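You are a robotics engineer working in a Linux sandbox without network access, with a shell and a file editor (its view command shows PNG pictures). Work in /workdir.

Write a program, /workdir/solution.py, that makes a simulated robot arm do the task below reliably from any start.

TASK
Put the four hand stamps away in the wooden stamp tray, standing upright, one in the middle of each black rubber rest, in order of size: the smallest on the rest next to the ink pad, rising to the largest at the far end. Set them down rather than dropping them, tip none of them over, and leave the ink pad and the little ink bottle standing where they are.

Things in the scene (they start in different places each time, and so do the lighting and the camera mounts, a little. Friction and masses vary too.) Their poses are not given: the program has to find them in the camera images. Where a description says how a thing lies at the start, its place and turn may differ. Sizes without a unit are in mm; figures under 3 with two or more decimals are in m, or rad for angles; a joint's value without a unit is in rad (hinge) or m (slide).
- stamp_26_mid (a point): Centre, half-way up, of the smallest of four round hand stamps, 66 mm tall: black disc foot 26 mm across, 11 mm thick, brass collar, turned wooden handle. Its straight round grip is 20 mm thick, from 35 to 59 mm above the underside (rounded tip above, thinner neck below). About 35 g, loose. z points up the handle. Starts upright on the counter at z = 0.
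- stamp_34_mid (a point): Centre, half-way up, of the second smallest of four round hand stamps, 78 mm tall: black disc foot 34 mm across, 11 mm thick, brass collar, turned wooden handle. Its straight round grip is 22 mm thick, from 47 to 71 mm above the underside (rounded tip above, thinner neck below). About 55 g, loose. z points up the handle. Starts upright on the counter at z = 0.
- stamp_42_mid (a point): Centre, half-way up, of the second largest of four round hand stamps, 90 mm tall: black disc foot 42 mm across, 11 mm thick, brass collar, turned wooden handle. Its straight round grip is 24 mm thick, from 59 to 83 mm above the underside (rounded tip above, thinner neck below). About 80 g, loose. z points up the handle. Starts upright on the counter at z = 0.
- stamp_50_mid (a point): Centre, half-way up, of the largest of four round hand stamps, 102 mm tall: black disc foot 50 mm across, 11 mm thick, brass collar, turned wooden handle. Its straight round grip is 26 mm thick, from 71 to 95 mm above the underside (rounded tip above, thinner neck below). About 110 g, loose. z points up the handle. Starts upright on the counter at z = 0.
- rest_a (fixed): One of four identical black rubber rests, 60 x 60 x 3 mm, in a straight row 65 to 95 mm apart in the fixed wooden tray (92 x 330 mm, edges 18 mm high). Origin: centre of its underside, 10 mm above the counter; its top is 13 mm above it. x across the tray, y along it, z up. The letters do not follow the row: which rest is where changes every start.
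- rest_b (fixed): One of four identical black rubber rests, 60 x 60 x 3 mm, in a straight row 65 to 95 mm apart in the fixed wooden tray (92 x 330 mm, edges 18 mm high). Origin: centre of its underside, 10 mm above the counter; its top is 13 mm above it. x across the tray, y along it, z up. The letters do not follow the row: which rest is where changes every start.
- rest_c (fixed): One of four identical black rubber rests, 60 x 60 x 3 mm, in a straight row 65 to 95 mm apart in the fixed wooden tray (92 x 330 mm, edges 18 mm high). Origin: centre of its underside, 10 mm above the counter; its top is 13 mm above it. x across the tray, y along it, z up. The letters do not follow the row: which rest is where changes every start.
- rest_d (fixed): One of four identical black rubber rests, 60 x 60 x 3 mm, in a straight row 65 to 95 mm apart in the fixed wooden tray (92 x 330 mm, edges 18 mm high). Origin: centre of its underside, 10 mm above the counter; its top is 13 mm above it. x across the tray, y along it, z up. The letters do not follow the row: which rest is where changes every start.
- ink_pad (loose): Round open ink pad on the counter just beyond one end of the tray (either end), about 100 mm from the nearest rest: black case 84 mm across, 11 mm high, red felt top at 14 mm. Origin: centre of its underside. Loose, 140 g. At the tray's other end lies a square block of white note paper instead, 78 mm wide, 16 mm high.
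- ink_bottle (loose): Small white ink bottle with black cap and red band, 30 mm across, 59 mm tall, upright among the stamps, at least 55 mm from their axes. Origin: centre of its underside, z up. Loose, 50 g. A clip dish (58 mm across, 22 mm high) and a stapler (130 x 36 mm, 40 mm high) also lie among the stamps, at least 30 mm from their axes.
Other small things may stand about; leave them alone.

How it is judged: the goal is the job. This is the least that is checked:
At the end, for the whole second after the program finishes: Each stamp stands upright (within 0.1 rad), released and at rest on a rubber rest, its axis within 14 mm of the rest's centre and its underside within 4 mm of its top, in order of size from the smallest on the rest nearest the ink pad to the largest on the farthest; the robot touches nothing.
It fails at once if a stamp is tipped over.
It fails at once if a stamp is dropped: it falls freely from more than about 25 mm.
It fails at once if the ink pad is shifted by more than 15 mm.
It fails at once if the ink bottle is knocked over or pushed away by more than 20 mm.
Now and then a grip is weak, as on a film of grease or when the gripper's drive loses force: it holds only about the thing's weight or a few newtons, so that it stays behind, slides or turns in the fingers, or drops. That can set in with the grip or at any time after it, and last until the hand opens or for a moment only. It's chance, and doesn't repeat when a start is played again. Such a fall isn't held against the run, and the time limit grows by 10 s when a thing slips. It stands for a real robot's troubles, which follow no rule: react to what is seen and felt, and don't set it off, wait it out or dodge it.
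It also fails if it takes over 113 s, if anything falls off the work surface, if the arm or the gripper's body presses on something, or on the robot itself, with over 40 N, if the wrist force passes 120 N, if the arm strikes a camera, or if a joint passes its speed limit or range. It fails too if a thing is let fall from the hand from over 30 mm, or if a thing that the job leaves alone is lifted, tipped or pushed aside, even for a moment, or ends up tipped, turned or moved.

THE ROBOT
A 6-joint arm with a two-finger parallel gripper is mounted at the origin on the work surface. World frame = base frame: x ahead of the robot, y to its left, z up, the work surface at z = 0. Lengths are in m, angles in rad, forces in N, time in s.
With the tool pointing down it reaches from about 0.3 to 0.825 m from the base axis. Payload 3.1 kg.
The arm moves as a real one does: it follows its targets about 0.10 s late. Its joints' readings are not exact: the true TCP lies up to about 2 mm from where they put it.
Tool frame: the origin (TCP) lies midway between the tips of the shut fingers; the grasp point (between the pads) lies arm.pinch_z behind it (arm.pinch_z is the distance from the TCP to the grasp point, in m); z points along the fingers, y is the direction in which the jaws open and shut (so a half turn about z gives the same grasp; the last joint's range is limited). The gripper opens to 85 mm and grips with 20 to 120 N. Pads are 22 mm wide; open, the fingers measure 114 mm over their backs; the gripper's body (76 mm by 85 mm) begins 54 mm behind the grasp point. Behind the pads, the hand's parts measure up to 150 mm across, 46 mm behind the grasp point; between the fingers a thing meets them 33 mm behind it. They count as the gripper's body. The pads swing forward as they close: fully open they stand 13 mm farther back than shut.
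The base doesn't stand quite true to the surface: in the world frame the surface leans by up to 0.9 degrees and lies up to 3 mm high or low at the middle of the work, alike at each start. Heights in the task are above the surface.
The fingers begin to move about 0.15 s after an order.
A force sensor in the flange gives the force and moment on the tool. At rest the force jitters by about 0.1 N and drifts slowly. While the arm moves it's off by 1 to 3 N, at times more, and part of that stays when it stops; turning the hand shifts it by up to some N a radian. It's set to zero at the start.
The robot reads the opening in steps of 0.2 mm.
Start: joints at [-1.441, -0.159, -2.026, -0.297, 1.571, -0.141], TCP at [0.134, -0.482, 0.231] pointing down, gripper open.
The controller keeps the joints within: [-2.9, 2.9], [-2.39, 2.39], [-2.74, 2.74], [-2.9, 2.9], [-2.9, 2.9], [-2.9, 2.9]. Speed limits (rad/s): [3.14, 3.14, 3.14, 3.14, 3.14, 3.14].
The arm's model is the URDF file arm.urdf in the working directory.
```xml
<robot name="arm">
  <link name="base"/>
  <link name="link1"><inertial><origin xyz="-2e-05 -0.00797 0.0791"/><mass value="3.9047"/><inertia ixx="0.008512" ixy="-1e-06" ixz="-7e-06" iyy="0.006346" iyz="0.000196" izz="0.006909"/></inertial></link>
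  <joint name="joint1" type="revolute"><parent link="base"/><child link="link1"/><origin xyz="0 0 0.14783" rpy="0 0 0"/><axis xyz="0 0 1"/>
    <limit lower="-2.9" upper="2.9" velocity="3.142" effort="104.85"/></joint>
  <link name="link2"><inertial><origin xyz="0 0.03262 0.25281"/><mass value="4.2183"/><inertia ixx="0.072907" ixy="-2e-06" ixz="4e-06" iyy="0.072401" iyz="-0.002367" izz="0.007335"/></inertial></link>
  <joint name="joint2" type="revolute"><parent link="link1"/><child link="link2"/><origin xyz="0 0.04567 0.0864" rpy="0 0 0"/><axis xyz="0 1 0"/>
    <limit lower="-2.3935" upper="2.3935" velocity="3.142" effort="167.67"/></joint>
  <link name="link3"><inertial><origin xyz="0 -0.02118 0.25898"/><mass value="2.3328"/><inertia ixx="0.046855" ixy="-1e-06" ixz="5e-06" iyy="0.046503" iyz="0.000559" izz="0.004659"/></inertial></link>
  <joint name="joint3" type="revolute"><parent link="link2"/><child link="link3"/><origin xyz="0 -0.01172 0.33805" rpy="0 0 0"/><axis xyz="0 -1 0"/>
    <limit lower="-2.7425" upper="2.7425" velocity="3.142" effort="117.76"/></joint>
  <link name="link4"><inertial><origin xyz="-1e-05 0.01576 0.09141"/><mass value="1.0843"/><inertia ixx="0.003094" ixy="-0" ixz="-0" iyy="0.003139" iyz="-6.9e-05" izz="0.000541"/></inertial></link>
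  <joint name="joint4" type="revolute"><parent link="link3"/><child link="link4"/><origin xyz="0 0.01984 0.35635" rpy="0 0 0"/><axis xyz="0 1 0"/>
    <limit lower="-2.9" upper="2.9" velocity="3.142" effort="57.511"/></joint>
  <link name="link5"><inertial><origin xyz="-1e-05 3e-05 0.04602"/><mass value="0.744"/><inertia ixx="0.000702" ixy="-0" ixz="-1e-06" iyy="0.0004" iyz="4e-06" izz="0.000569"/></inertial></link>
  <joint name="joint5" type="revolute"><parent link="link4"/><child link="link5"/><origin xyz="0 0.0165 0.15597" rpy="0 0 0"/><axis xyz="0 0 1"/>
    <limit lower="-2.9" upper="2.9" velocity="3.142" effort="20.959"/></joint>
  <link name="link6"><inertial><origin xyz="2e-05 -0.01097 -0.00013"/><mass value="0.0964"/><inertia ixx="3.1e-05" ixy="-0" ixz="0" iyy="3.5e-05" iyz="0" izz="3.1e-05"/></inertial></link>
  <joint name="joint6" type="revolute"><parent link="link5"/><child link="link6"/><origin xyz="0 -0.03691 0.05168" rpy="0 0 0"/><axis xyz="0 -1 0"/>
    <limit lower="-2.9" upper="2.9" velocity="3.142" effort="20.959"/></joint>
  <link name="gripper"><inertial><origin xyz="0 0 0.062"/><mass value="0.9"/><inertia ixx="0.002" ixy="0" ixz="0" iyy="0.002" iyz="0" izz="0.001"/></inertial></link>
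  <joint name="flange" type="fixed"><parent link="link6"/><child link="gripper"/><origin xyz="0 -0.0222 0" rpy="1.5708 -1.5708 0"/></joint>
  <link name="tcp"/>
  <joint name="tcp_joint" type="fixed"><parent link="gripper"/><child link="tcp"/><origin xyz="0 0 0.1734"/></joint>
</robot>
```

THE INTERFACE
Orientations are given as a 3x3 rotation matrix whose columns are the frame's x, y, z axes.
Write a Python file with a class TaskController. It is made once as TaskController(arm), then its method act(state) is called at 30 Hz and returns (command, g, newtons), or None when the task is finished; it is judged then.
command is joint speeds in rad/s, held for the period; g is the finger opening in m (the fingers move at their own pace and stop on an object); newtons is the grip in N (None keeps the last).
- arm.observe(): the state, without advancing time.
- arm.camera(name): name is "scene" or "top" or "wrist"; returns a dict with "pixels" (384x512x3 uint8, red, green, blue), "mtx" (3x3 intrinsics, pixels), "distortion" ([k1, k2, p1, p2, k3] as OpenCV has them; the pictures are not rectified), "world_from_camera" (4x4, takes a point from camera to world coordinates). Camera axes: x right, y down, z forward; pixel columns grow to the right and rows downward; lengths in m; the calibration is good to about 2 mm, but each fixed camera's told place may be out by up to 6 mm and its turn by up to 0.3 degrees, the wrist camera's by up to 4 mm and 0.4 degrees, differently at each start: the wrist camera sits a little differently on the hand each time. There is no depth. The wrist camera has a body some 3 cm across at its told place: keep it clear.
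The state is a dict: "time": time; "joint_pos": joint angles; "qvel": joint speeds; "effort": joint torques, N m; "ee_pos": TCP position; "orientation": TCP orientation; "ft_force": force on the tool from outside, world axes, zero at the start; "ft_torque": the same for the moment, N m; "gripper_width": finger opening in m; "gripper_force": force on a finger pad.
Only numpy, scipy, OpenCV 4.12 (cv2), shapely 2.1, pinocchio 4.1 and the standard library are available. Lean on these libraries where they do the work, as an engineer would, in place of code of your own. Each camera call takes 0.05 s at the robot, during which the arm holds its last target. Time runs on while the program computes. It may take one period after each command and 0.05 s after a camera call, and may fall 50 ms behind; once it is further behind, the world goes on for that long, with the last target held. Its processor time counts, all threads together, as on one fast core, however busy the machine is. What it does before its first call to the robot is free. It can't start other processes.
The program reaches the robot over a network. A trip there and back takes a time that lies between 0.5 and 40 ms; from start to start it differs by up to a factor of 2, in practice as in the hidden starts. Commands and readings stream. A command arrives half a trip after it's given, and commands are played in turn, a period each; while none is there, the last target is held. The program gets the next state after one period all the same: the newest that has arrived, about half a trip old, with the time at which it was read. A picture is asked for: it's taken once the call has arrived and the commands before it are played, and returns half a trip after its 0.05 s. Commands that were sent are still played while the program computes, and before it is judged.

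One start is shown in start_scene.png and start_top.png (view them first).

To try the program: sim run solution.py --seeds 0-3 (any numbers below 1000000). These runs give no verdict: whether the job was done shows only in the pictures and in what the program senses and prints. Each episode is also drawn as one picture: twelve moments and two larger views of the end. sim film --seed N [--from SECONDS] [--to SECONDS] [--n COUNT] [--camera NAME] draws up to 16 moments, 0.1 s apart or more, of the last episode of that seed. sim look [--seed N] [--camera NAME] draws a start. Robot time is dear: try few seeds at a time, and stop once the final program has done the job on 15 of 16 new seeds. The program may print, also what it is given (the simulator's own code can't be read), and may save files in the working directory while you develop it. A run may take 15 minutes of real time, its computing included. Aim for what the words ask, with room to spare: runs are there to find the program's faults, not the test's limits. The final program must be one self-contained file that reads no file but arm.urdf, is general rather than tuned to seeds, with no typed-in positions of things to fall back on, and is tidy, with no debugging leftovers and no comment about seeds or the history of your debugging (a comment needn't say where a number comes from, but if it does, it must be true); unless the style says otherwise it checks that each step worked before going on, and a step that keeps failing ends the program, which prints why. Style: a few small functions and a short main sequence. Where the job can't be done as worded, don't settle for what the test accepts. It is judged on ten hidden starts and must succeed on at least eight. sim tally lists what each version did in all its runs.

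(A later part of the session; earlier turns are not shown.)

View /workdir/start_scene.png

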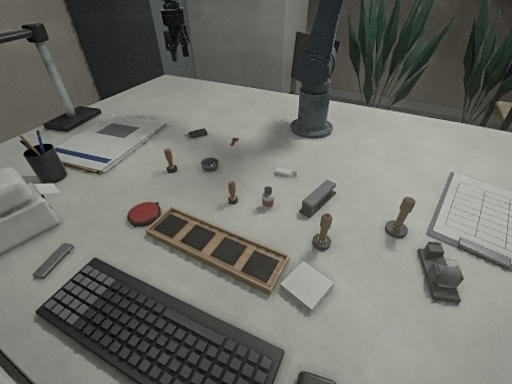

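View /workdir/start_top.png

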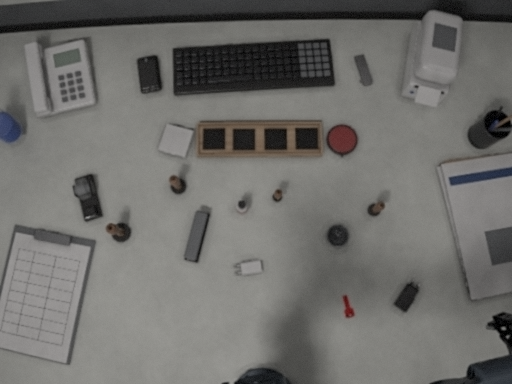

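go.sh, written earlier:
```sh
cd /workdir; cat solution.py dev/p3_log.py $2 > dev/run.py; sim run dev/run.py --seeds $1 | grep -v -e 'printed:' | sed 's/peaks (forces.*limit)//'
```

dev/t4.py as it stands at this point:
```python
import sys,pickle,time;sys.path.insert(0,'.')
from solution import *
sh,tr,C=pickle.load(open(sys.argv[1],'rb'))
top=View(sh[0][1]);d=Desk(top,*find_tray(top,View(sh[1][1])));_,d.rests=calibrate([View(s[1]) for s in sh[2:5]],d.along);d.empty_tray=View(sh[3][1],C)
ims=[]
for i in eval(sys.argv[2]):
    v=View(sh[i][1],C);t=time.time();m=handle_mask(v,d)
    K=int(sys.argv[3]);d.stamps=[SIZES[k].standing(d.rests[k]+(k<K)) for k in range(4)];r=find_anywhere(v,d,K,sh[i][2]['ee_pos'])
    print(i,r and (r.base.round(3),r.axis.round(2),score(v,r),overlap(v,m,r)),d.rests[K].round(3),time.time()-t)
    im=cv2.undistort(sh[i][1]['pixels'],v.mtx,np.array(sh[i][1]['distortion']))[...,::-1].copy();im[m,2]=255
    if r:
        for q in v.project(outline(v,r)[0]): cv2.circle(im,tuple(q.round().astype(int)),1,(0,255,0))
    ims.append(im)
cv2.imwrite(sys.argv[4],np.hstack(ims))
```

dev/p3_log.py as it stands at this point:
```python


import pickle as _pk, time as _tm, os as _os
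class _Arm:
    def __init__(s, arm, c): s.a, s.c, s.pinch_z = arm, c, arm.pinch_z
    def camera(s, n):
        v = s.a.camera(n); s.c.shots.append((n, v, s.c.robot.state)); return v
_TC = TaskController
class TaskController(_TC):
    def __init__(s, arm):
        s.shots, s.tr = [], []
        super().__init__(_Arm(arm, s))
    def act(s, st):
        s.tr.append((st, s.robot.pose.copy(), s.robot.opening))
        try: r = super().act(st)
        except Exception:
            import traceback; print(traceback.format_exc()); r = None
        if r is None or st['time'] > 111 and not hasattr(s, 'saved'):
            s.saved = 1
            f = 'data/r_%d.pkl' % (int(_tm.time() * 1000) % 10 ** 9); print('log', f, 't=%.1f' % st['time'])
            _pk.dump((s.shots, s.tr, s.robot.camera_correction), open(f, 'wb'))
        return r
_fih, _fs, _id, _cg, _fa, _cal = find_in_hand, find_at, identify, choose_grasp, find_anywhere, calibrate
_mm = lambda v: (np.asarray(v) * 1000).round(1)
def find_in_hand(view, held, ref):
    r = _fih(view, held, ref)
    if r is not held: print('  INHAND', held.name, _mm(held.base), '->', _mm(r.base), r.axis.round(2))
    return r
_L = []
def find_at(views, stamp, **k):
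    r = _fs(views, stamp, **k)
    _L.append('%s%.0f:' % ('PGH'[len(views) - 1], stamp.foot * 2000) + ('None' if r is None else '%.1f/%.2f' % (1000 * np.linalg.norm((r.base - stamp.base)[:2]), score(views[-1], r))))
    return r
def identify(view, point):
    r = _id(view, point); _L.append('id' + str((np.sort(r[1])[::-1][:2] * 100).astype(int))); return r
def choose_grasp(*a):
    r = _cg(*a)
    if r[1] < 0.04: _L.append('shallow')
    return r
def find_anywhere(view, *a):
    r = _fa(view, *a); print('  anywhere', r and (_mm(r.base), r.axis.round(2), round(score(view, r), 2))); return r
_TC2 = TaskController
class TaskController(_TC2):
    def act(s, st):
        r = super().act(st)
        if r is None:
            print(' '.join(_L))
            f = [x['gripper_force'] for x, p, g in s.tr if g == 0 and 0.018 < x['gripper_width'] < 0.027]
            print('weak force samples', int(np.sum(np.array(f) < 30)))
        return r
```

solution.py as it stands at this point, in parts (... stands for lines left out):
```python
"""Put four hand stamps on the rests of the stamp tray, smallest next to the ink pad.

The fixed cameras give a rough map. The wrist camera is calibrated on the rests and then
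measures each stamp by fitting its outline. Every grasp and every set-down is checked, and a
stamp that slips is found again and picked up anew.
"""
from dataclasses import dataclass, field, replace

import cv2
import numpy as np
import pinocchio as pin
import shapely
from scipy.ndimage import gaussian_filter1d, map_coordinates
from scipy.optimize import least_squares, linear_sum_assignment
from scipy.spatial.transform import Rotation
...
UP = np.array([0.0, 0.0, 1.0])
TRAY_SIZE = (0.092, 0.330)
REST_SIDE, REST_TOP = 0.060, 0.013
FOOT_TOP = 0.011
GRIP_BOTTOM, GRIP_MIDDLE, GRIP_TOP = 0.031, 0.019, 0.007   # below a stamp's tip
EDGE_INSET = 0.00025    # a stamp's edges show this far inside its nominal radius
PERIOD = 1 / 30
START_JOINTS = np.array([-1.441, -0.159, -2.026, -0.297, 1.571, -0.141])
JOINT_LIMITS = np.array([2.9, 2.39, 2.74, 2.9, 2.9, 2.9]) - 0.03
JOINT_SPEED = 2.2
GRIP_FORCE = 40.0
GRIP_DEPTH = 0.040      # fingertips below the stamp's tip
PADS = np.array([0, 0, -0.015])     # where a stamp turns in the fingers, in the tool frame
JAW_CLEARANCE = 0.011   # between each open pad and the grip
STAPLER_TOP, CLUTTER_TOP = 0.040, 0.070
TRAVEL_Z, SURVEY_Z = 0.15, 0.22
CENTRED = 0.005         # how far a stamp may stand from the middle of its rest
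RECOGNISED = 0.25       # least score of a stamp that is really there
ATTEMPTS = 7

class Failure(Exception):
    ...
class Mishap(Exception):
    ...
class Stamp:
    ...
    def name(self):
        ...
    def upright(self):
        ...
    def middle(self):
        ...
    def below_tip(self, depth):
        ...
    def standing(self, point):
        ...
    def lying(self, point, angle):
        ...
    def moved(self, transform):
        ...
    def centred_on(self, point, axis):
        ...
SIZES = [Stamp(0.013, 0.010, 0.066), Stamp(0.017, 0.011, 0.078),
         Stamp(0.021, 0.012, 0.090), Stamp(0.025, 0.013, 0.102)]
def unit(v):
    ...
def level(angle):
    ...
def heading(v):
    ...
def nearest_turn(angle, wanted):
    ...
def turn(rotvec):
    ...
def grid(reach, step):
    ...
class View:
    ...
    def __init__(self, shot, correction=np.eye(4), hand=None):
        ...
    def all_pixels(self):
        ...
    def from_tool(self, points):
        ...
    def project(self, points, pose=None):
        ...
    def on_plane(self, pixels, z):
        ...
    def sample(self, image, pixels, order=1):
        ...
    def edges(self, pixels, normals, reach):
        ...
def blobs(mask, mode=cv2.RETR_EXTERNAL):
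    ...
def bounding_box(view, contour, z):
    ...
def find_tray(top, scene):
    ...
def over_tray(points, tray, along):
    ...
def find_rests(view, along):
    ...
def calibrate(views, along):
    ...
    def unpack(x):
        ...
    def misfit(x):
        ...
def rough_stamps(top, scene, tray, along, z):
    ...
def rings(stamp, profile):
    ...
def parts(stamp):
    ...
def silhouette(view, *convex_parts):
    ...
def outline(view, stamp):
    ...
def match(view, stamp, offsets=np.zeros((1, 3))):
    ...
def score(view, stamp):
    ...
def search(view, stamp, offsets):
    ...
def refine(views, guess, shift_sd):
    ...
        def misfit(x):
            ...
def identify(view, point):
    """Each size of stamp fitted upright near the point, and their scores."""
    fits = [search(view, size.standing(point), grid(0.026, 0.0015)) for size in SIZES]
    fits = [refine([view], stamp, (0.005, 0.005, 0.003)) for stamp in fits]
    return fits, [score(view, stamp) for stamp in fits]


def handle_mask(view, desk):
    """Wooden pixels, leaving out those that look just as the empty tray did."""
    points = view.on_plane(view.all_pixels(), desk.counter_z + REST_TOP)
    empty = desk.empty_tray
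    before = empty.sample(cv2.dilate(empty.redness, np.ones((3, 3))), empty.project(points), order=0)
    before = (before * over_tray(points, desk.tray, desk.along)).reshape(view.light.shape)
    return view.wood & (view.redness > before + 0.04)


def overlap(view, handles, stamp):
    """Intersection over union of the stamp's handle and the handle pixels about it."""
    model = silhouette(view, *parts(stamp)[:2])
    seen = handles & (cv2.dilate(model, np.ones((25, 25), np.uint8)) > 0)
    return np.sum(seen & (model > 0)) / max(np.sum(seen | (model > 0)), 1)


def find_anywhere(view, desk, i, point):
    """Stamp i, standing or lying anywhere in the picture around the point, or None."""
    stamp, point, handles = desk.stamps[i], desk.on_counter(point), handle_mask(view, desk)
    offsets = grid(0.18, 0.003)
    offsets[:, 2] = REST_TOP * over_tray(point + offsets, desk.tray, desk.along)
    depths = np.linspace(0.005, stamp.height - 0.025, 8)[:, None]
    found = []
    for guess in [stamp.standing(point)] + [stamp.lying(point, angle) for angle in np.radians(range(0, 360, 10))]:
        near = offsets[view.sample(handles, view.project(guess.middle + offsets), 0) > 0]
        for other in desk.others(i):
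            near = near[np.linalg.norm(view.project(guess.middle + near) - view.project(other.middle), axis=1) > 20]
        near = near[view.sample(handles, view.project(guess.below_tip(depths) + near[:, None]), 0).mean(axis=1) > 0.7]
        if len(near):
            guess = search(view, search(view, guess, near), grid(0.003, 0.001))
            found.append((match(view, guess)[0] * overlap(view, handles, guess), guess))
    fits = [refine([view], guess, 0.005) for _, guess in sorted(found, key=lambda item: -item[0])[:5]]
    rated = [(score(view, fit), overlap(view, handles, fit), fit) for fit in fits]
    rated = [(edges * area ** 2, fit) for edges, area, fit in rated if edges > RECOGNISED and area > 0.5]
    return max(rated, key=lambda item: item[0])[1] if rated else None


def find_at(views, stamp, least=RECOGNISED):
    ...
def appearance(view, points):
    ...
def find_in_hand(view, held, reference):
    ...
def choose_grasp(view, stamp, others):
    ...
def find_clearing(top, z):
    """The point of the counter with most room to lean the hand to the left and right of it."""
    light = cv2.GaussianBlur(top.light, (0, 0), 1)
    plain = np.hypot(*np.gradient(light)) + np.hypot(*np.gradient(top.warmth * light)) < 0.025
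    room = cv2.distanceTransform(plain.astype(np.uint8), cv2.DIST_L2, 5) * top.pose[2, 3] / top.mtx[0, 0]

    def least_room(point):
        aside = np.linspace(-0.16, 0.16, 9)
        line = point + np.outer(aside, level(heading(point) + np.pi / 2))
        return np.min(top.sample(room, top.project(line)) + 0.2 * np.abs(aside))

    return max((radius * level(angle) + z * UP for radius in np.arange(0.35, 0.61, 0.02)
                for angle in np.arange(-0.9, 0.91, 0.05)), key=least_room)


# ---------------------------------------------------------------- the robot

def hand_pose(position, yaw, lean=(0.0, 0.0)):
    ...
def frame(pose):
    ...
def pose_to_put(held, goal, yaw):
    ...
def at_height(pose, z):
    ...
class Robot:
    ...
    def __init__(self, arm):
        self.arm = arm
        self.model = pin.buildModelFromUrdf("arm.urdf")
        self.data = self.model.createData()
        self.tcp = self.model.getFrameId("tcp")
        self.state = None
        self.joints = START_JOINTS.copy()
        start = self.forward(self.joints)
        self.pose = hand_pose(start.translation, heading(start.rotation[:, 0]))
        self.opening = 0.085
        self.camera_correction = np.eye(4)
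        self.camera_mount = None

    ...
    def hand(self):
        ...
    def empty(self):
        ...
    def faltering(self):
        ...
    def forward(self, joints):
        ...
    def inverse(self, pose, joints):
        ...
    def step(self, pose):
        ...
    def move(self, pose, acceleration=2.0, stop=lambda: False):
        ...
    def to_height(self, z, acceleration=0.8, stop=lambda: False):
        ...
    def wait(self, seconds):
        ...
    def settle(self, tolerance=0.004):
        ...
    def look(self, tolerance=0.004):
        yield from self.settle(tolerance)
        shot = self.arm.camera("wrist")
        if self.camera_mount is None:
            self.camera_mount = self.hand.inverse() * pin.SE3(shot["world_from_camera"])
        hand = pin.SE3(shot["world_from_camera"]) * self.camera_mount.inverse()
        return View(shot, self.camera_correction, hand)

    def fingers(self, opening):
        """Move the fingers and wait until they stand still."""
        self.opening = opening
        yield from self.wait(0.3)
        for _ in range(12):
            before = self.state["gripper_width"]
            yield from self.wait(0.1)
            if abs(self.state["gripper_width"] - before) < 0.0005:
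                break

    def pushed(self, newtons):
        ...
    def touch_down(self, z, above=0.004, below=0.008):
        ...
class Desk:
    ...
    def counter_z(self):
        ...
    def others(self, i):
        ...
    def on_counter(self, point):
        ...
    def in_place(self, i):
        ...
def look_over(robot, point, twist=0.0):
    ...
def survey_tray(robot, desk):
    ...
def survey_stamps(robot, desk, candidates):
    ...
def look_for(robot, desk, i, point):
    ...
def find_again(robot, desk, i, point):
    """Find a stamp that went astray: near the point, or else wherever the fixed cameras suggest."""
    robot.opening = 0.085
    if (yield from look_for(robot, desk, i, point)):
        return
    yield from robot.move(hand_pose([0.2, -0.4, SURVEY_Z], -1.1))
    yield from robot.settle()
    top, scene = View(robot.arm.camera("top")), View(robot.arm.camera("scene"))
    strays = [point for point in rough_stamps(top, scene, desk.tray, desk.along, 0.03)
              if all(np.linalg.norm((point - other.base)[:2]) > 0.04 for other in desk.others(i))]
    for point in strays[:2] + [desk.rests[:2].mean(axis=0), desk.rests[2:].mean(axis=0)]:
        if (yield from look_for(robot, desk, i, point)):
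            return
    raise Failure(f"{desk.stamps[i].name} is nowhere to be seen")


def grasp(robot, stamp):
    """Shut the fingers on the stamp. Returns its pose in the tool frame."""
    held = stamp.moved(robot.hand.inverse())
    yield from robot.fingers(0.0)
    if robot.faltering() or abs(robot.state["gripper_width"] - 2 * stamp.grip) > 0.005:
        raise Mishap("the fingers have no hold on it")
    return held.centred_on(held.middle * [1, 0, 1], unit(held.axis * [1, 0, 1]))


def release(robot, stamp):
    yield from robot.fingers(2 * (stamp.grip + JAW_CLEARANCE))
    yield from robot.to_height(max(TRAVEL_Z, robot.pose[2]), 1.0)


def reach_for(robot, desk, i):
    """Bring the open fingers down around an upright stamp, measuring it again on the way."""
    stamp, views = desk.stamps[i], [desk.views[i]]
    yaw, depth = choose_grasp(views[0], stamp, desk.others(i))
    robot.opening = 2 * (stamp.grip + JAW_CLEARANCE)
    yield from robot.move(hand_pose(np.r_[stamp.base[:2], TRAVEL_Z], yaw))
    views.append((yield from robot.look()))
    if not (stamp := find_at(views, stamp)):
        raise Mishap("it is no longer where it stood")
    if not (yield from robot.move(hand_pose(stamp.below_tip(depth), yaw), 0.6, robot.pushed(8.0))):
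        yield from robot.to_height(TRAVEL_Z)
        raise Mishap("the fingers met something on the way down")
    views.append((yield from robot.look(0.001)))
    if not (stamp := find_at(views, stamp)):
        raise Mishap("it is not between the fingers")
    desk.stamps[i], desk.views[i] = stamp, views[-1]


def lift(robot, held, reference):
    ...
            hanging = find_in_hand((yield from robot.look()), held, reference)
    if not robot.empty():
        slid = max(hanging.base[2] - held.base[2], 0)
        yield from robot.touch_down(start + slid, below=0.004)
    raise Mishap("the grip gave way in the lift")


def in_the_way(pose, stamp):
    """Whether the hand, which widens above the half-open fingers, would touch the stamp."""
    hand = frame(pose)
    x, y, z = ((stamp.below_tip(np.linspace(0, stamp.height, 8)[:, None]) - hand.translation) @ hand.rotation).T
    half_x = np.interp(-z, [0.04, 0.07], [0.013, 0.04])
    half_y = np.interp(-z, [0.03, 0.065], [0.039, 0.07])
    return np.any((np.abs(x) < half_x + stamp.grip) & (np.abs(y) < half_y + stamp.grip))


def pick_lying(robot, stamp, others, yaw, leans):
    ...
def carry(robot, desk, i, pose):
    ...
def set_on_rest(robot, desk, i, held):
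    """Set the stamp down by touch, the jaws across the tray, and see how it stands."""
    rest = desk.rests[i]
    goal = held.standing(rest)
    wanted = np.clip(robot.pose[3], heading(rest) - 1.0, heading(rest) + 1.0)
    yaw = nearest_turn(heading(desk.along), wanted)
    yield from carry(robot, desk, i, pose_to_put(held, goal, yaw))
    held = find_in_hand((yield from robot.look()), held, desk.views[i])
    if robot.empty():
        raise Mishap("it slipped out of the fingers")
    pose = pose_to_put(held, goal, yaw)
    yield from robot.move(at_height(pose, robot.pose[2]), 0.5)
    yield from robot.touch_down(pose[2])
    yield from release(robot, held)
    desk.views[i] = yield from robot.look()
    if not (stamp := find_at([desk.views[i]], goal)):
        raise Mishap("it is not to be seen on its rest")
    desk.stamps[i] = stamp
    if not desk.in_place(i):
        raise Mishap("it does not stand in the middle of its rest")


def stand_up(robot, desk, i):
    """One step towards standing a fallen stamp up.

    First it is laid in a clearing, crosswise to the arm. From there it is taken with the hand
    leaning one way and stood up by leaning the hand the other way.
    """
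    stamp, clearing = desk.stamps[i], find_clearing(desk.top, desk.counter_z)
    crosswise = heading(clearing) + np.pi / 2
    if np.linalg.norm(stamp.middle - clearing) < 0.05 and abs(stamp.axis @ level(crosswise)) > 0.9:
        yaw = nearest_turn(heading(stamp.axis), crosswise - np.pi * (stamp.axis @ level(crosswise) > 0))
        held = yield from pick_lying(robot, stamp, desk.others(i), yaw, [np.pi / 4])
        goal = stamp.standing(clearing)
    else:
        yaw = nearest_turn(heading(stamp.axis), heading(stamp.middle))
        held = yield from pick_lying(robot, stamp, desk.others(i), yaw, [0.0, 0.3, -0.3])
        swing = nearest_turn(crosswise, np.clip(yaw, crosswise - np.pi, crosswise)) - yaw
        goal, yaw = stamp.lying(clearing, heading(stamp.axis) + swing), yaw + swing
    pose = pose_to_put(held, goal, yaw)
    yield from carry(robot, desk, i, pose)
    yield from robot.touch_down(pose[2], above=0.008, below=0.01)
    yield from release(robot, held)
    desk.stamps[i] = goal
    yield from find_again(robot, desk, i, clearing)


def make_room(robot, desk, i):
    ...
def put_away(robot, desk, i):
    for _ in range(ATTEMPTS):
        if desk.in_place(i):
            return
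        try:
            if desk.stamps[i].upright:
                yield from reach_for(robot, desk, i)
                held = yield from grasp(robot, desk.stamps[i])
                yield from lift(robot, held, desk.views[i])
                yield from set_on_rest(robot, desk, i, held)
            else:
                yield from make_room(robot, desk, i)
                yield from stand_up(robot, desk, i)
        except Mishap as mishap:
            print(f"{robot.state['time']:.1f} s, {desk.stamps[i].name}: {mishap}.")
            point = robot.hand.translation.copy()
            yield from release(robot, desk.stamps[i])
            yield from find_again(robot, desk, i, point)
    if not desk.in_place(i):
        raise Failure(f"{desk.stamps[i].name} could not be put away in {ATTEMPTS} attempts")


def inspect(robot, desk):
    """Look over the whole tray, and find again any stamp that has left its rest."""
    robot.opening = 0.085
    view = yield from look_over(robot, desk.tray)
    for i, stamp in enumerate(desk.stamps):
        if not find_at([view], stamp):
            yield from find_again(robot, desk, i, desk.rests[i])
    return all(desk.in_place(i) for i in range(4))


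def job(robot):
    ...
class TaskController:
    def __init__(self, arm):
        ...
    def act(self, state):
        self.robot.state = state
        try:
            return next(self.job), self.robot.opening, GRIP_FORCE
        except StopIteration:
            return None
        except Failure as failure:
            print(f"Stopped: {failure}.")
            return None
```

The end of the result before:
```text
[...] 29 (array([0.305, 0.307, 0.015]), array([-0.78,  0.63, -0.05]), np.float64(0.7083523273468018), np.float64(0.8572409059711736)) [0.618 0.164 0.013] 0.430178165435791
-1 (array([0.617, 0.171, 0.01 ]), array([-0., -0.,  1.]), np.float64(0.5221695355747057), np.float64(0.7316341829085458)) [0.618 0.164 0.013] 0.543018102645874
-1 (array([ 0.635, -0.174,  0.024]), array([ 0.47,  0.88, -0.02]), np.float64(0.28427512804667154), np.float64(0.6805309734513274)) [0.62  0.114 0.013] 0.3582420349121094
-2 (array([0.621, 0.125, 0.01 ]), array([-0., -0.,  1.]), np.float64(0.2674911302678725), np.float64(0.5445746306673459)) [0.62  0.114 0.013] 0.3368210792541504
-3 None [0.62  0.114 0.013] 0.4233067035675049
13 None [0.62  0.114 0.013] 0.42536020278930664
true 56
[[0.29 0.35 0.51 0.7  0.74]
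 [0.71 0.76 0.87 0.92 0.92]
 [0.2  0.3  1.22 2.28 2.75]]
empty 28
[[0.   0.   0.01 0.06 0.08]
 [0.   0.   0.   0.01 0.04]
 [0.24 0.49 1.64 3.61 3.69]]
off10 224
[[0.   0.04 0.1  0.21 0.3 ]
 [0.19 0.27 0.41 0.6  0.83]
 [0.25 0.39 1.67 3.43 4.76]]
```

```bash
cd /workdir; python - <<'E'
s=open('solution.py').read()
def rep(a,b,n=1):
    global s
    assert s.count(a)==n,(s.count(a),a)
    s=s.replace(a,b)
def between(a,b,new):
    global s
    i=s.index(a);j=s.index(b,i);s=s[:i]+new+s[j:]
between("def handle_mask","def overlap",'''def handle_mask(view, desk, i):
    """Wooden pixels that belong neither to the tray, as it looked empty, nor to a stamp other than i."""
    points = view.on_plane(view.all_pixels(), desk.counter_z + REST_TOP)
    empty = desk.empty_tray
    before = empty.sample(cv2.dilate(empty.redness, np.ones((3, 3))), empty.project(points), order=0)
    before = (before * over_tray(points, desk.tray, desk.along)).reshape(view.light.shape)
    others = silhouette(view, *[part for other in desk.others(i) for part in parts(other)[:2]])
    return view.wood & (view.redness > before + 0.04) & (cv2.dilate(others, np.ones((9, 9))) == 0)


''')
between("def find_anywhere","    fits = [refine([view], guess, 0.005)",'''def find_anywhere(view, desk, i, point):
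    """Stamp i, standing or lying anywhere in the picture around the point, or None."""
    stamp, point, handles = desk.stamps[i], desk.on_counter(point), handle_mask(view, desk, i)
    masked = copy(view)
    masked.warmth = 0.5 * handles
    offsets = grid(0.18, 0.003)
    offsets[:, 2] = REST_TOP * over_tray(point + offsets, desk.tray, desk.along)
    depths = np.linspace(0.005, stamp.height - 0.025, 8)[:, None]
    found = []
    for guess in [stamp.standing(point)] + [stamp.lying(point, angle) for angle in np.radians(range(0, 360, 10))]:
        near = offsets[view.sample(handles, view.project(guess.middle + offsets), 0) > 0]
        near = near[view.sample(handles, view.project(guess.below_tip(depths) + near[:, None]), 0).mean(axis=1) > 0.7]
        if len(near):
            guess = search(masked, search(masked, guess, near), grid(0.003, 0.001))
            found.append((match(masked, guess)[0] * overlap(view, handles, guess), guess))
''')
rep("from dataclasses","from copy import copy\nfrom dataclasses")
open('solution.py','w').write(s)
t=open('dev/t4.py').read()
t=t.replace(";m=handle_mask(v,d)","").replace("SIZES[k].standing(d.rests[k]+(k<K))","SIZES[k].standing(d.rests[k]+(k<K)*np.array([.5,0,0]))").replace(";r=find_any",";m=handle_mask(v,d,K);r=find_any")
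open('dev/t4.py','w').write(t)
E
python dev/t4.py data/r_219093914.pkl "(17,18,19,21)" 2 pics/a.png; python dev/t4.py data/r_219075216.pkl "(17,18,19,13)" 2 pics/b.png;python dev/t4.py data/r_218616050.pkl "(27,28,29,-1)" 0 pics/c.png; python dev/t4.py data/r_218958818.pkl "(-1,-2,-3,13)" 0 pics/d.png
```

```text
17 (array([ 0.71 , -0.069,  0.019]), array([ 0.98, -0.15, -0.11]), np.float64(0.39968308690306426), np.float64(0.6248821866163996)) [0.646 0.015 0.013] 0.3788130283355713
18 None [0.646 0.015 0.013] 0.5347089767456055
19 None [0.646 0.015 0.013] 0.3603086471557617
21 None [0.646 0.015 0.013] 0.3493001461029053
17 (array([ 0.608, -0.006,  0.028]), array([-0.97, -0.11, -0.2 ]), np.float64(0.6195596329371135), np.float64(0.6225234619395204)) [0.654 0.004 0.013] 0.4948241710662842
18 (array([ 0.612, -0.009,  0.026]), array([-0.99, -0.06, -0.13]), np.float64(0.676042029732152), np.float64(0.7322472848788638)) [0.654 0.004 0.013] 0.485687255859375
19 (array([ 0.613, -0.006,  0.031]), array([-0.98, -0.1 , -0.15]), np.float64(0.6874890487927657), np.float64(0.7446887812150578)) [0.654 0.004 0.013] 0.4903428554534912
13 None [0.654 0.004 0.013] 0.372128963470459
27 (array([0.602, 0.237, 0.016]), array([-0.19,  0.98,  0.01]), np.float64(0.6088782101869583), np.float64(0.8676286072772899)) [0.618 0.164 0.013] 0.4259788990020752
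28 (array([0.604, 0.234, 0.019]), array([-0.2 ,  0.98, -0.04]), np.float64(0.5406412468070075), np.float64(0.8594730238393977)) [0.618 0.164 0.013] 0.3804206848144531
29 (array([0.305, 0.307, 0.015]), array([-0.78,  0.63, -0.05]), np.float64(0.7092669486999512), np.float64(0.8572409059711736)) [0.618 0.164 0.013] 0.29523611068725586
-1 (array([0.619, 0.165, 0.015]), array([-0.,  0.,  1.]), np.float64(0.4557699353798576), np.float64(0.8707375099127677)) [0.618 0.164 0.013] 0.35263872146606445
-1 None [0.62  0.114 0.013] 0.38928699493408203
-2 (array([0.62 , 0.115, 0.014]), array([-0., -0.,  1.]), np.float64(0.37161644537057453), np.float64(0.7702552719200888)) [0.62  0.114 0.013] 0.4454066753387451
-3 None [0.62  0.114 0.013] 0.42313480377197266
13 None [0.62  0.114 0.013] 0.07376575469970703
```

```bash
cd /workdir; sh dev/go.sh 11-14 dev/p4_drop.py
```

```text
seed 11: ran (97.27 s, 1.54 s of it while the program computed)
  : {'wrist_N': 31.26, 'joint_speed': 0.69}
      FORCED DROP t=50.3 [593.8  87.3 168.9]
    50.8 s, the 26 mm stamp: it slipped out of the fingers.
      anywhere (array([648.9, 145.9,  17.2]), array([ 1.  , -0.06, -0.04]), np.float64(0.65))
      stand_up t=54.2 [695.8 142.9  17.9] [ 0.99 -0.05 -0.13] clearing [267.3 336.8   0. ]
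      stand_up t=68.5 [268.2 339.1  11.7] [ 0.82 -0.56 -0.07] clearing [267.3 336.8   0. ]
    All four stamps stand on their rests.
    log data/r_219431745.pkl t=95.8
    id[93 32] id[90 37] id[89 23] id[86 44] G50:0.5/0.93 H50:0.1/0.82 P50:0.2/0.56 G42:0.3/0.83 H42:0.2/0.78 P42:1.7/0.44 G34:0.2/0.88 H34:0.3/0.90 P34:0.3/0.56 G26:0.5/0.90 H26:0.1/0.90 P26:None P26:1.0/0.74 P26:2.3/0.89 G26:0.1/0.94 H26:0.4/0.93 P26:0.3/0.44 P26:1.0/0.52 P34:1.2/0.67 P42:2.0/0.70 P50:0.6/0.53
    weak force samples 9
seed 12: ran (60.62 s, 1.45 s of it while the program computed)
  : {'wrist_N': 10.15, 'joint_speed': 0.69}
      INHAND the 50 mm stamp [ 0.5  0.  59.9] -> [ 0.5  0.  69.9] [ 0.  0. -1.]
    15.4 s, the 50 mm stamp: the grip gave way in the lift.
      INHAND the 34 mm stamp [-0.5  0.  37.6] -> [ 1.   0.  43.6] [-0.03  0.   -1.  ]
    46.0 s, the 34 mm stamp: the grip gave way in the lift.
      FORCED DROP t=54.8 [634.4  67.2 182.7]
    55.3 s, the 34 mm stamp: it slipped out of the fingers.
      anywhere (array([671.8,  68.7,  36.2]), array([ 0.21, -0.97, -0.08]), np.float64(0.69))
      stand_up t=59.2 [684.5  11.6  32.7] [ 0.22 -0.97 -0.07] clearing [ 486.9 -333.1    0. ]
    Stopped: the 34 mm stamp has fallen too close to another to be taken.
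    log data/r_219396230.pkl t=59.2
    id[91 21] id[88 37] id[87 35] id[90 34] G50:0.3/0.94 H50:0.5/0.71 P50:2.1/0.89 G50:0.5/0.89 H50:0.5/0.69 P50:0.4/0.74 G42:0.7/0.89 H42:0.3/0.75 P42:2.4/0.68 G34:0.5/0.89 H34:0.4/0.74 P34:1.5/0.94 G34:0.2/0.91 H34:0.4/0.63 P34:None
    weak force samples 67
seed 13: ran (55.29 s, 1.01 s of it while the program computed)
  : {'wrist_N': 11.29, 'joint_speed': 0.68}
      FORCED DROP t=40.3 [581.7 -61.7 183.2]
    40.9 s, the 34 mm stamp: it slipped out of the fingers.
      anywhere (array([690.1, -74.5,  14.4]), array([ 0.98, -0.2 , -0.08]), np.float64(0.42))
      stand_up t=44.9 [747.6 -86.3  14.1] [ 0.98 -0.2  -0.06] clearing [278.6 211.8   0. ]
    Stopped: the hand cannot reach [0.278 0.213 0.063].
    log data/r_219392436.pkl t=54.0
    id[84 38] id[88 32] id[82 35] id[83 21] G50:0.4/0.88 H50:0.1/0.73 P50:1.3/0.54 G42:0.6/0.79 H42:0.2/0.59 P42:2.0/0.54 G34:0.2/0.80 H34:0.3/0.78 P34:None
    weak force samples 179
seed 14: ran (102.58 s, 1.94 s of it while the program computed)
  : {'wrist_N': 27.27, 'joint_speed': 0.69}
      FORCED DROP t=27.1 [ 424.  -344.   205.5]
    27.7 s, the 42 mm stamp: it slipped out of the fingers.
      anywhere None
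      anywhere (array([ 447.4, -403.6,   21.7]), array([ 0.29, -0.95, -0.13]), np.float64(0.53))
      stand_up t=33.3 [ 467.9 -470.8   12.3] [ 0.28 -0.95 -0.13] clearing [ 342.3 -187.     0. ]
      anywhere (array([ 376.4, -124.8,   26.6]), array([-0.47, -0.86, -0.17]), np.float64(0.52))
      stand_up t=49.4 [ 342.8 -186.5   14.5] [-0.47 -0.87 -0.13] clearing [ 342.3 -187.     0. ]
      anywhere (array([575.5,  63.8,  12.6]), array([ 0., -0.,  1.]), np.float64(0.45))
    All four stamps stand on their rests.
    log data/r_219437894.pkl t=101.1
    id[77 40] id[73 20] id[67 10] id[65 39] G50:1.0/0.68 H50:0.3/0.55 P50:2.7/0.53 G42:0.5/0.67 H42:0.5/0.52 P42:None P42:None P42:None P42:0.8/0.73 G42:0.6/0.69 H42:0.3/0.42 P42:0.3/0.41 G34:0.3/0.69 H34:0.2/0.71 P34:0.6/0.39 G26:0.4/0.74 H26:0.5/0.57 P26:0.6/0.43 P26:2.2/0.27 P34:1.2/0.44 P42:None P42:None P50:3.6/0.33
    weak force samples 111
seed 11 drawn, picture: /workdir/pics/film_27_11.png
seed 12 drawn, picture: /workdir/pics/film_27_12.png
seed 13 drawn, picture: /workdir/pics/film_27_13.png
seed 14 drawn, picture: /workdir/pics/film_27_14.png
4 run
```

```bash
cd /workdir; python - <<'E'
s=open('solution.py').read()
def rep(a,b,n=1):
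    global s
    assert s.count(a)==n,(s.count(a),a)
    s=s.replace(a,b)
def between(a,b,new):
    global s
    i=s.index(a);j=s.index(b,i);s=s[:i]+new+s[j:]
rep("np.arange(0.35, 0.61, 0.02)","np.arange(0.41, 0.62, 0.02)")
between("def in_the_way","def carry",'''def in_the_way(pose, opening, stamp):
    """Whether the hand, which widens above the fingers, would touch the stamp."""
    hand = frame(pose)
    x, y, z = ((stamp.below_tip(np.linspace(0, stamp.height, 8)[:, None]) - hand.translation) @ hand.rotation).T
    half_x = np.interp(-z, [0.04, 0.07], [0.013, 0.04])
    half_y = np.interp(-z, [0.03, 0.065], [opening / 2 + 0.016, 0.075])
    return np.any((np.abs(x) < half_x + stamp.grip) & (np.abs(y) < half_y + stamp.grip))


def pick_lying(robot, stamp, others, yaw, leans):
    """Take a lying stamp by its grip or, if another stamp is in the way, by its foot."""
    holds = [(stamp.middle, stamp.grip), (stamp.base + FOOT_TOP / 2 * stamp.axis, stamp.foot)]
    for (point, radius), lean in product(holds, leans):
        pose = hand_pose(point, yaw, lean * unit(np.cross(UP, stamp.axis)))
        robot.opening = 2 * (radius + JAW_CLEARANCE)
        if not any(in_the_way(pose, robot.opening, other) for other in others):
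            break
    else:
        raise Failure(f"{stamp.name} has fallen too close to another to be taken")
    yield from robot.move(at_height(pose, TRAVEL_Z))
    yield from robot.touch_down(pose[2] - stamp.grip + PAD_WIDTH / 2 * abs(np.sin(lean)), above=0.008)
    yield from robot.to_height(robot.pose[2] + 0.004)     # the pads swing forward as they shut
    yield from robot.settle(0.002)
    return (yield from grasp(robot, stamp, radius))


''')
rep("from dataclasses import dataclass, field, replace\n","from dataclasses import dataclass, field, replace\nfrom itertools import product\n")
rep("JAW_CLEARANCE =","PAD_WIDTH = 0.022\nJAW_CLEARANCE =")
rep("def grasp(robot, stamp):","def grasp(robot, stamp, radius):")
rep('- 2 * stamp.grip) > 0.005','- 2 * radius) > 0.005')
rep("grasp(robot, desk.stamps[i])","grasp(robot, desk.stamps[i], desk.stamps[i].grip)")
between("def release(","def reach_for",'''def release(robot):
    yield from robot.fingers(robot.last_opening)
    yield from robot.to_height(max(TRAVEL_Z, robot.pose[2]), 1.0)


''')
s=s.replace("release(robot, held)","release(robot)").replace("release(robot, desk.stamps[i])","release(robot)")
# the opening stays as set for the approach; a flag shuts the fingers
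rep("    yield from robot.fingers(robot.last_opening)","    yield from robot.fingers(shut=False)")
rep("robot.fingers(0.0)","robot.fingers(shut=True)")
rep('''    def fingers(self, opening):
        """Move the fingers and wait until they stand still."""
        self.opening = opening
''','''    def fingers(self, shut):
        """Shut the fingers, or open them as far as set, and wait until they stand still."""
        self.shut = shut
''')
rep("        self.opening = 0.085\n","        self.opening, self.shut = FULLY_OPEN, False\n")
s=s.replace("robot.opening = 0.085","robot.opening = FULLY_OPEN")
rep("PAD_WIDTH = 0.022\n","PAD_WIDTH, FULLY_OPEN = 0.022, 0.085\n")
rep("            return next(self.job), self.robot.opening, GRIP_FORCE\n","            speeds = next(self.job)\n")
s=s.rstrip('\n')+"\n        return speeds, 0.0 if self.robot.shut else self.robot.opening, GRIP_FORCE\n"
open('solution.py','w').write(s)
t=open('dev/p3_log.py').read().replace("s.robot.opening))","0 if s.robot.shut else s.robot.opening))");open('dev/p3_log.py','w').write(t)
E
python - <<'E'
from solution import *
r=Robot(None)
for z in (0.005,0.025,0.06):
  for lean in ((0,0),(0.8,0),(-0.9,0),(0,.3),(0,-.3)):
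    out=[]
    for rad in np.arange(.30,.86,.01):
        q=START_JOINTS.copy()
        try:
            P=[r.pose,hand_pose([rad,0,.15],np.pi/2*np.sign(lean[0]+1e-9),lean),hand_pose([rad,0,z],np.pi/2*np.sign(lean[0]+1e-9),lean)]
            mid=hand_pose([.5,0,.2],0);P.insert(1,mid)
            for a,b in zip(P,P[1:]):
                for p in np.linspace(a,b,13): q=r.inverse(p,q)
            out.append(rad)
        except Failure: pass
    print(z,lean,round(min(out),2),round(max(out),2))
E
sh dev/go.sh 15-18 dev/p4_drop.py
```

```text
0.005 (0, 0) 0.37 0.86
0.005 (0.8, 0) 0.3 0.86
0.005 (-0.9, 0) 0.3 0.86
0.005 (0, 0.3) 0.3 0.79
0.005 (0, -0.3) 0.43 0.86
0.025 (0, 0) 0.37 0.86
0.025 (0.8, 0) 0.3 0.86
0.025 (-0.9, 0) 0.3 0.86
0.025 (0, 0.3) 0.3 0.79
0.025 (0, -0.3) 0.43 0.86
0.06 (0, 0) 0.36 0.86
0.06 (0.8, 0) 0.3 0.86
0.06 (-0.9, 0) 0.3 0.86
0.06 (0, 0.3) 0.3 0.79
0.06 (0, -0.3) 0.43 0.86
seed 15: ran (103.61 s, 2.16 s of it while the program computed)
  : {'wrist_N': 19.3, 'joint_speed': 0.69}
      FORCED DROP t=39.5 [ 483.2 -357.3  194.2]
    40.1 s, the 34 mm stamp: it slipped out of the fingers.
      anywhere None
      anywhere (array([ 428.6, -382. ,   22.5]), array([-0.66, -0.74, -0.14]), np.float64(0.61))
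      stand_up t=45.9 [ 389.6 -425.1   12.3] [-0.66 -0.74 -0.12] clearing [ 355.3 -365.9    0. ]
      anywhere (array([ 397.5, -326.5,   21.2]), array([-0.72, -0.68, -0.12]), np.float64(0.5))
      stand_up t=61.7 [ 355.1 -366.3   12.3] [-0.72 -0.69 -0.09] clearing [ 355.3 -365.9    0. ]
    All four stamps stand on their rests.
    log data/r_219594371.pkl t=102.1
    id[83 14] id[85 33] id[86 29] id[85 26] G50:0.2/0.88 H50:0.5/0.71 P50:0.5/0.54 G42:0.2/0.83 H42:0.6/0.74 P42:1.0/0.46 G34:0.5/0.84 H34:0.7/0.57 P34:None P34:None P34:None P34:1.5/0.85 G34:0.4/0.88 H34:0.4/0.58 P34:1.5/0.48 G26:0.1/0.83 H26:0.5/0.72 P26:0.8/0.53 P26:None P26:0.7/0.64 P34:0.7/0.58 P42:1.8/0.56 P50:3.0/0.43
    weak force samples 20
seed 16: ran (107.1 s, 1.84 s of it while the program computed)
  : {'wrist_N': 10.98, 'joint_speed': 0.69}
      FORCED DROP t=15.8 [467.7 -90.5 172.2]
    16.4 s, the 50 mm stamp: it slipped out of the fingers.
      anywhere (array([ 586.6, -128.2,   30.1]), array([ 0.96, -0.27, -0.02]), np.float64(0.75))
      stand_up t=20.4 [ 666.5 -150.6   29.8] [ 0.96 -0.27  0.02] clearing [ 503.5 -344.4    0. ]
      stand_up t=34.8 [ 503.8 -344.8   17. ] [ 0.55  0.83 -0.13] clearing [ 503.5 -344.4    0. ]
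      anywhere (array([ 506.3, -338.8,   -1. ]), array([-0., -0.,  1.]), np.float64(0.85))
      INHAND the 42 mm stamp [-0.4  0.  48.5] -> [-5.9  0.  58.3] [ 0.08  0.   -1.  ]
    68.3 s, the 42 mm stamp: the grip gave way in the lift.
    All four stamps stand on their rests.
    log data/r_219598023.pkl t=105.6
    id[87 37] id[92 33] id[89 38] id[89 17] G50:0.5/0.80 H50:0.2/0.77 P50:None P50:1.7/0.78 P50:None G50:0.1/0.95 H50:0.1/0.85 P50:0.6/0.43 G42:0.7/0.75 H42:0.4/0.77 P42:0.5/0.79 G42:0.2/0.75 H42:0.3/0.71 P42:2.5/0.56 G34:0.8/0.77 H34:0.4/0.80 P34:1.5/0.43 G26:0.4/0.84 H26:0.1/0.71 P26:0.9/0.39 P26:0.9/0.32 P34:2.1/0.53 P42:2.1/0.66 P50:2.9/0.66
    weak force samples 55
seed 17: ran (106.13 s, 2.09 s of it while the program computed)
  : {'wrist_N': 24.29, 'joint_speed': 0.68}
      FORCED DROP t=16.6 [590.  100.3 174.9]
    17.2 s, the 50 mm stamp: it slipped out of the fingers.
      anywhere None
      anywhere (array([630.6, 122.3,  26.8]), array([ 0.97,  0.17, -0.2 ]), np.float64(0.39))
      stand_up t=25.7 [711.3 136.2  12.3] [ 0.95  0.18 -0.24] clearing [ 390.1 -328.6    0. ]
      stand_up t=41.0 [ 389.3 -330.6   15.3] [ 0.63  0.76 -0.14] clearing [ 390.1 -328.6    0. ]
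      anywhere (array([ 392.5, -323.8,   -1. ]), array([-0., -0.,  1.]), np.float64(0.84))
    All four stamps stand on their rests.
    log data/r_219592261.pkl t=104.7
    id[86 43] id[88 22] id[76 35] id[80 43] G50:0.2/0.79 H50:0.4/0.69 P50:None P50:None P50:2.3/0.75 P50:None G50:0.3/0.78 H50:0.3/0.71 P50:3.4/0.40 G42:0.6/0.80 H42:0.6/0.69 P42:1.5/0.47 G34:0.6/0.72 H34:0.5/0.60 P34:2.5/0.37 G26:0.2/0.83 H26:0.6/0.77 P26:1.3/0.45 P26:2.6/0.50 P34:2.9/0.60 P42:0.7/0.50 P50:2.7/0.57
    weak force samples 14
seed 18: ran (111.34 s, 1.74 s of it while the program computed)
  : {'wrist_N': 19.61, 'joint_speed': 0.69}
      FORCED DROP t=28.0 [473.7  76.3 194.1]
    28.5 s, the 42 mm stamp: it slipped out of the fingers.
      anywhere (array([481.5,  -8.5,  21. ]), array([ 0.11, -0.99, -0.1 ]), np.float64(0.84))
      stand_up t=43.8 [489.9 -77.2  18.3] [ 0.1  -0.99 -0.11] clearing [254.9 321.2   0. ]
      anywhere (array([204.8, 363.7,  31.6]), array([ 0.76, -0.62, -0.2 ]), np.float64(0.55))
      stand_up t=59.2 [258.7 318.8  16.4] [ 0.78 -0.62 -0.12] clearing [254.9 321.2   0. ]
    65.8 s, the 42 mm stamp: it slipped out of the fingers.
      stand_up t=69.2 [258.  318.1  16.6] [ 0.77 -0.62 -0.14] clearing [254.9 321.2   0. ]
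    All four stamps stand on their rests.
    log data/r_219606911.pkl t=109.9
    id[84 33] id[87 50] id[88 21] id[85 42] G50:0.3/0.86 H50:0.6/0.64 P50:1.6/0.54 G42:0.3/0.69 H42:0.4/0.49 P42:None P26:0.2/0.88 G26:0.3/0.85 H26:0.7/0.47 P26:1.5/0.51 P42:None P42:0.5/0.60 P42:1.6/0.73 G42:0.2/0.72 H42:0.2/0.53 P42:1.8/0.54 G34:0.4/0.82 H34:0.5/0.61 P34:0.8/0.37 P26:0.8/0.42 P34:1.2/0.57 P42:1.6/0.73 P50:0.9/0.57
    weak force samples 20
seed 15 drawn, picture: /workdir/pics/film_31_15.png
seed 16 drawn, picture: /workdir/pics/film_31_16.png
seed 17 drawn, picture: /workdir/pics/film_31_17.png
seed 18 drawn, picture: /workdir/pics/film_31_18.png
4 run
```

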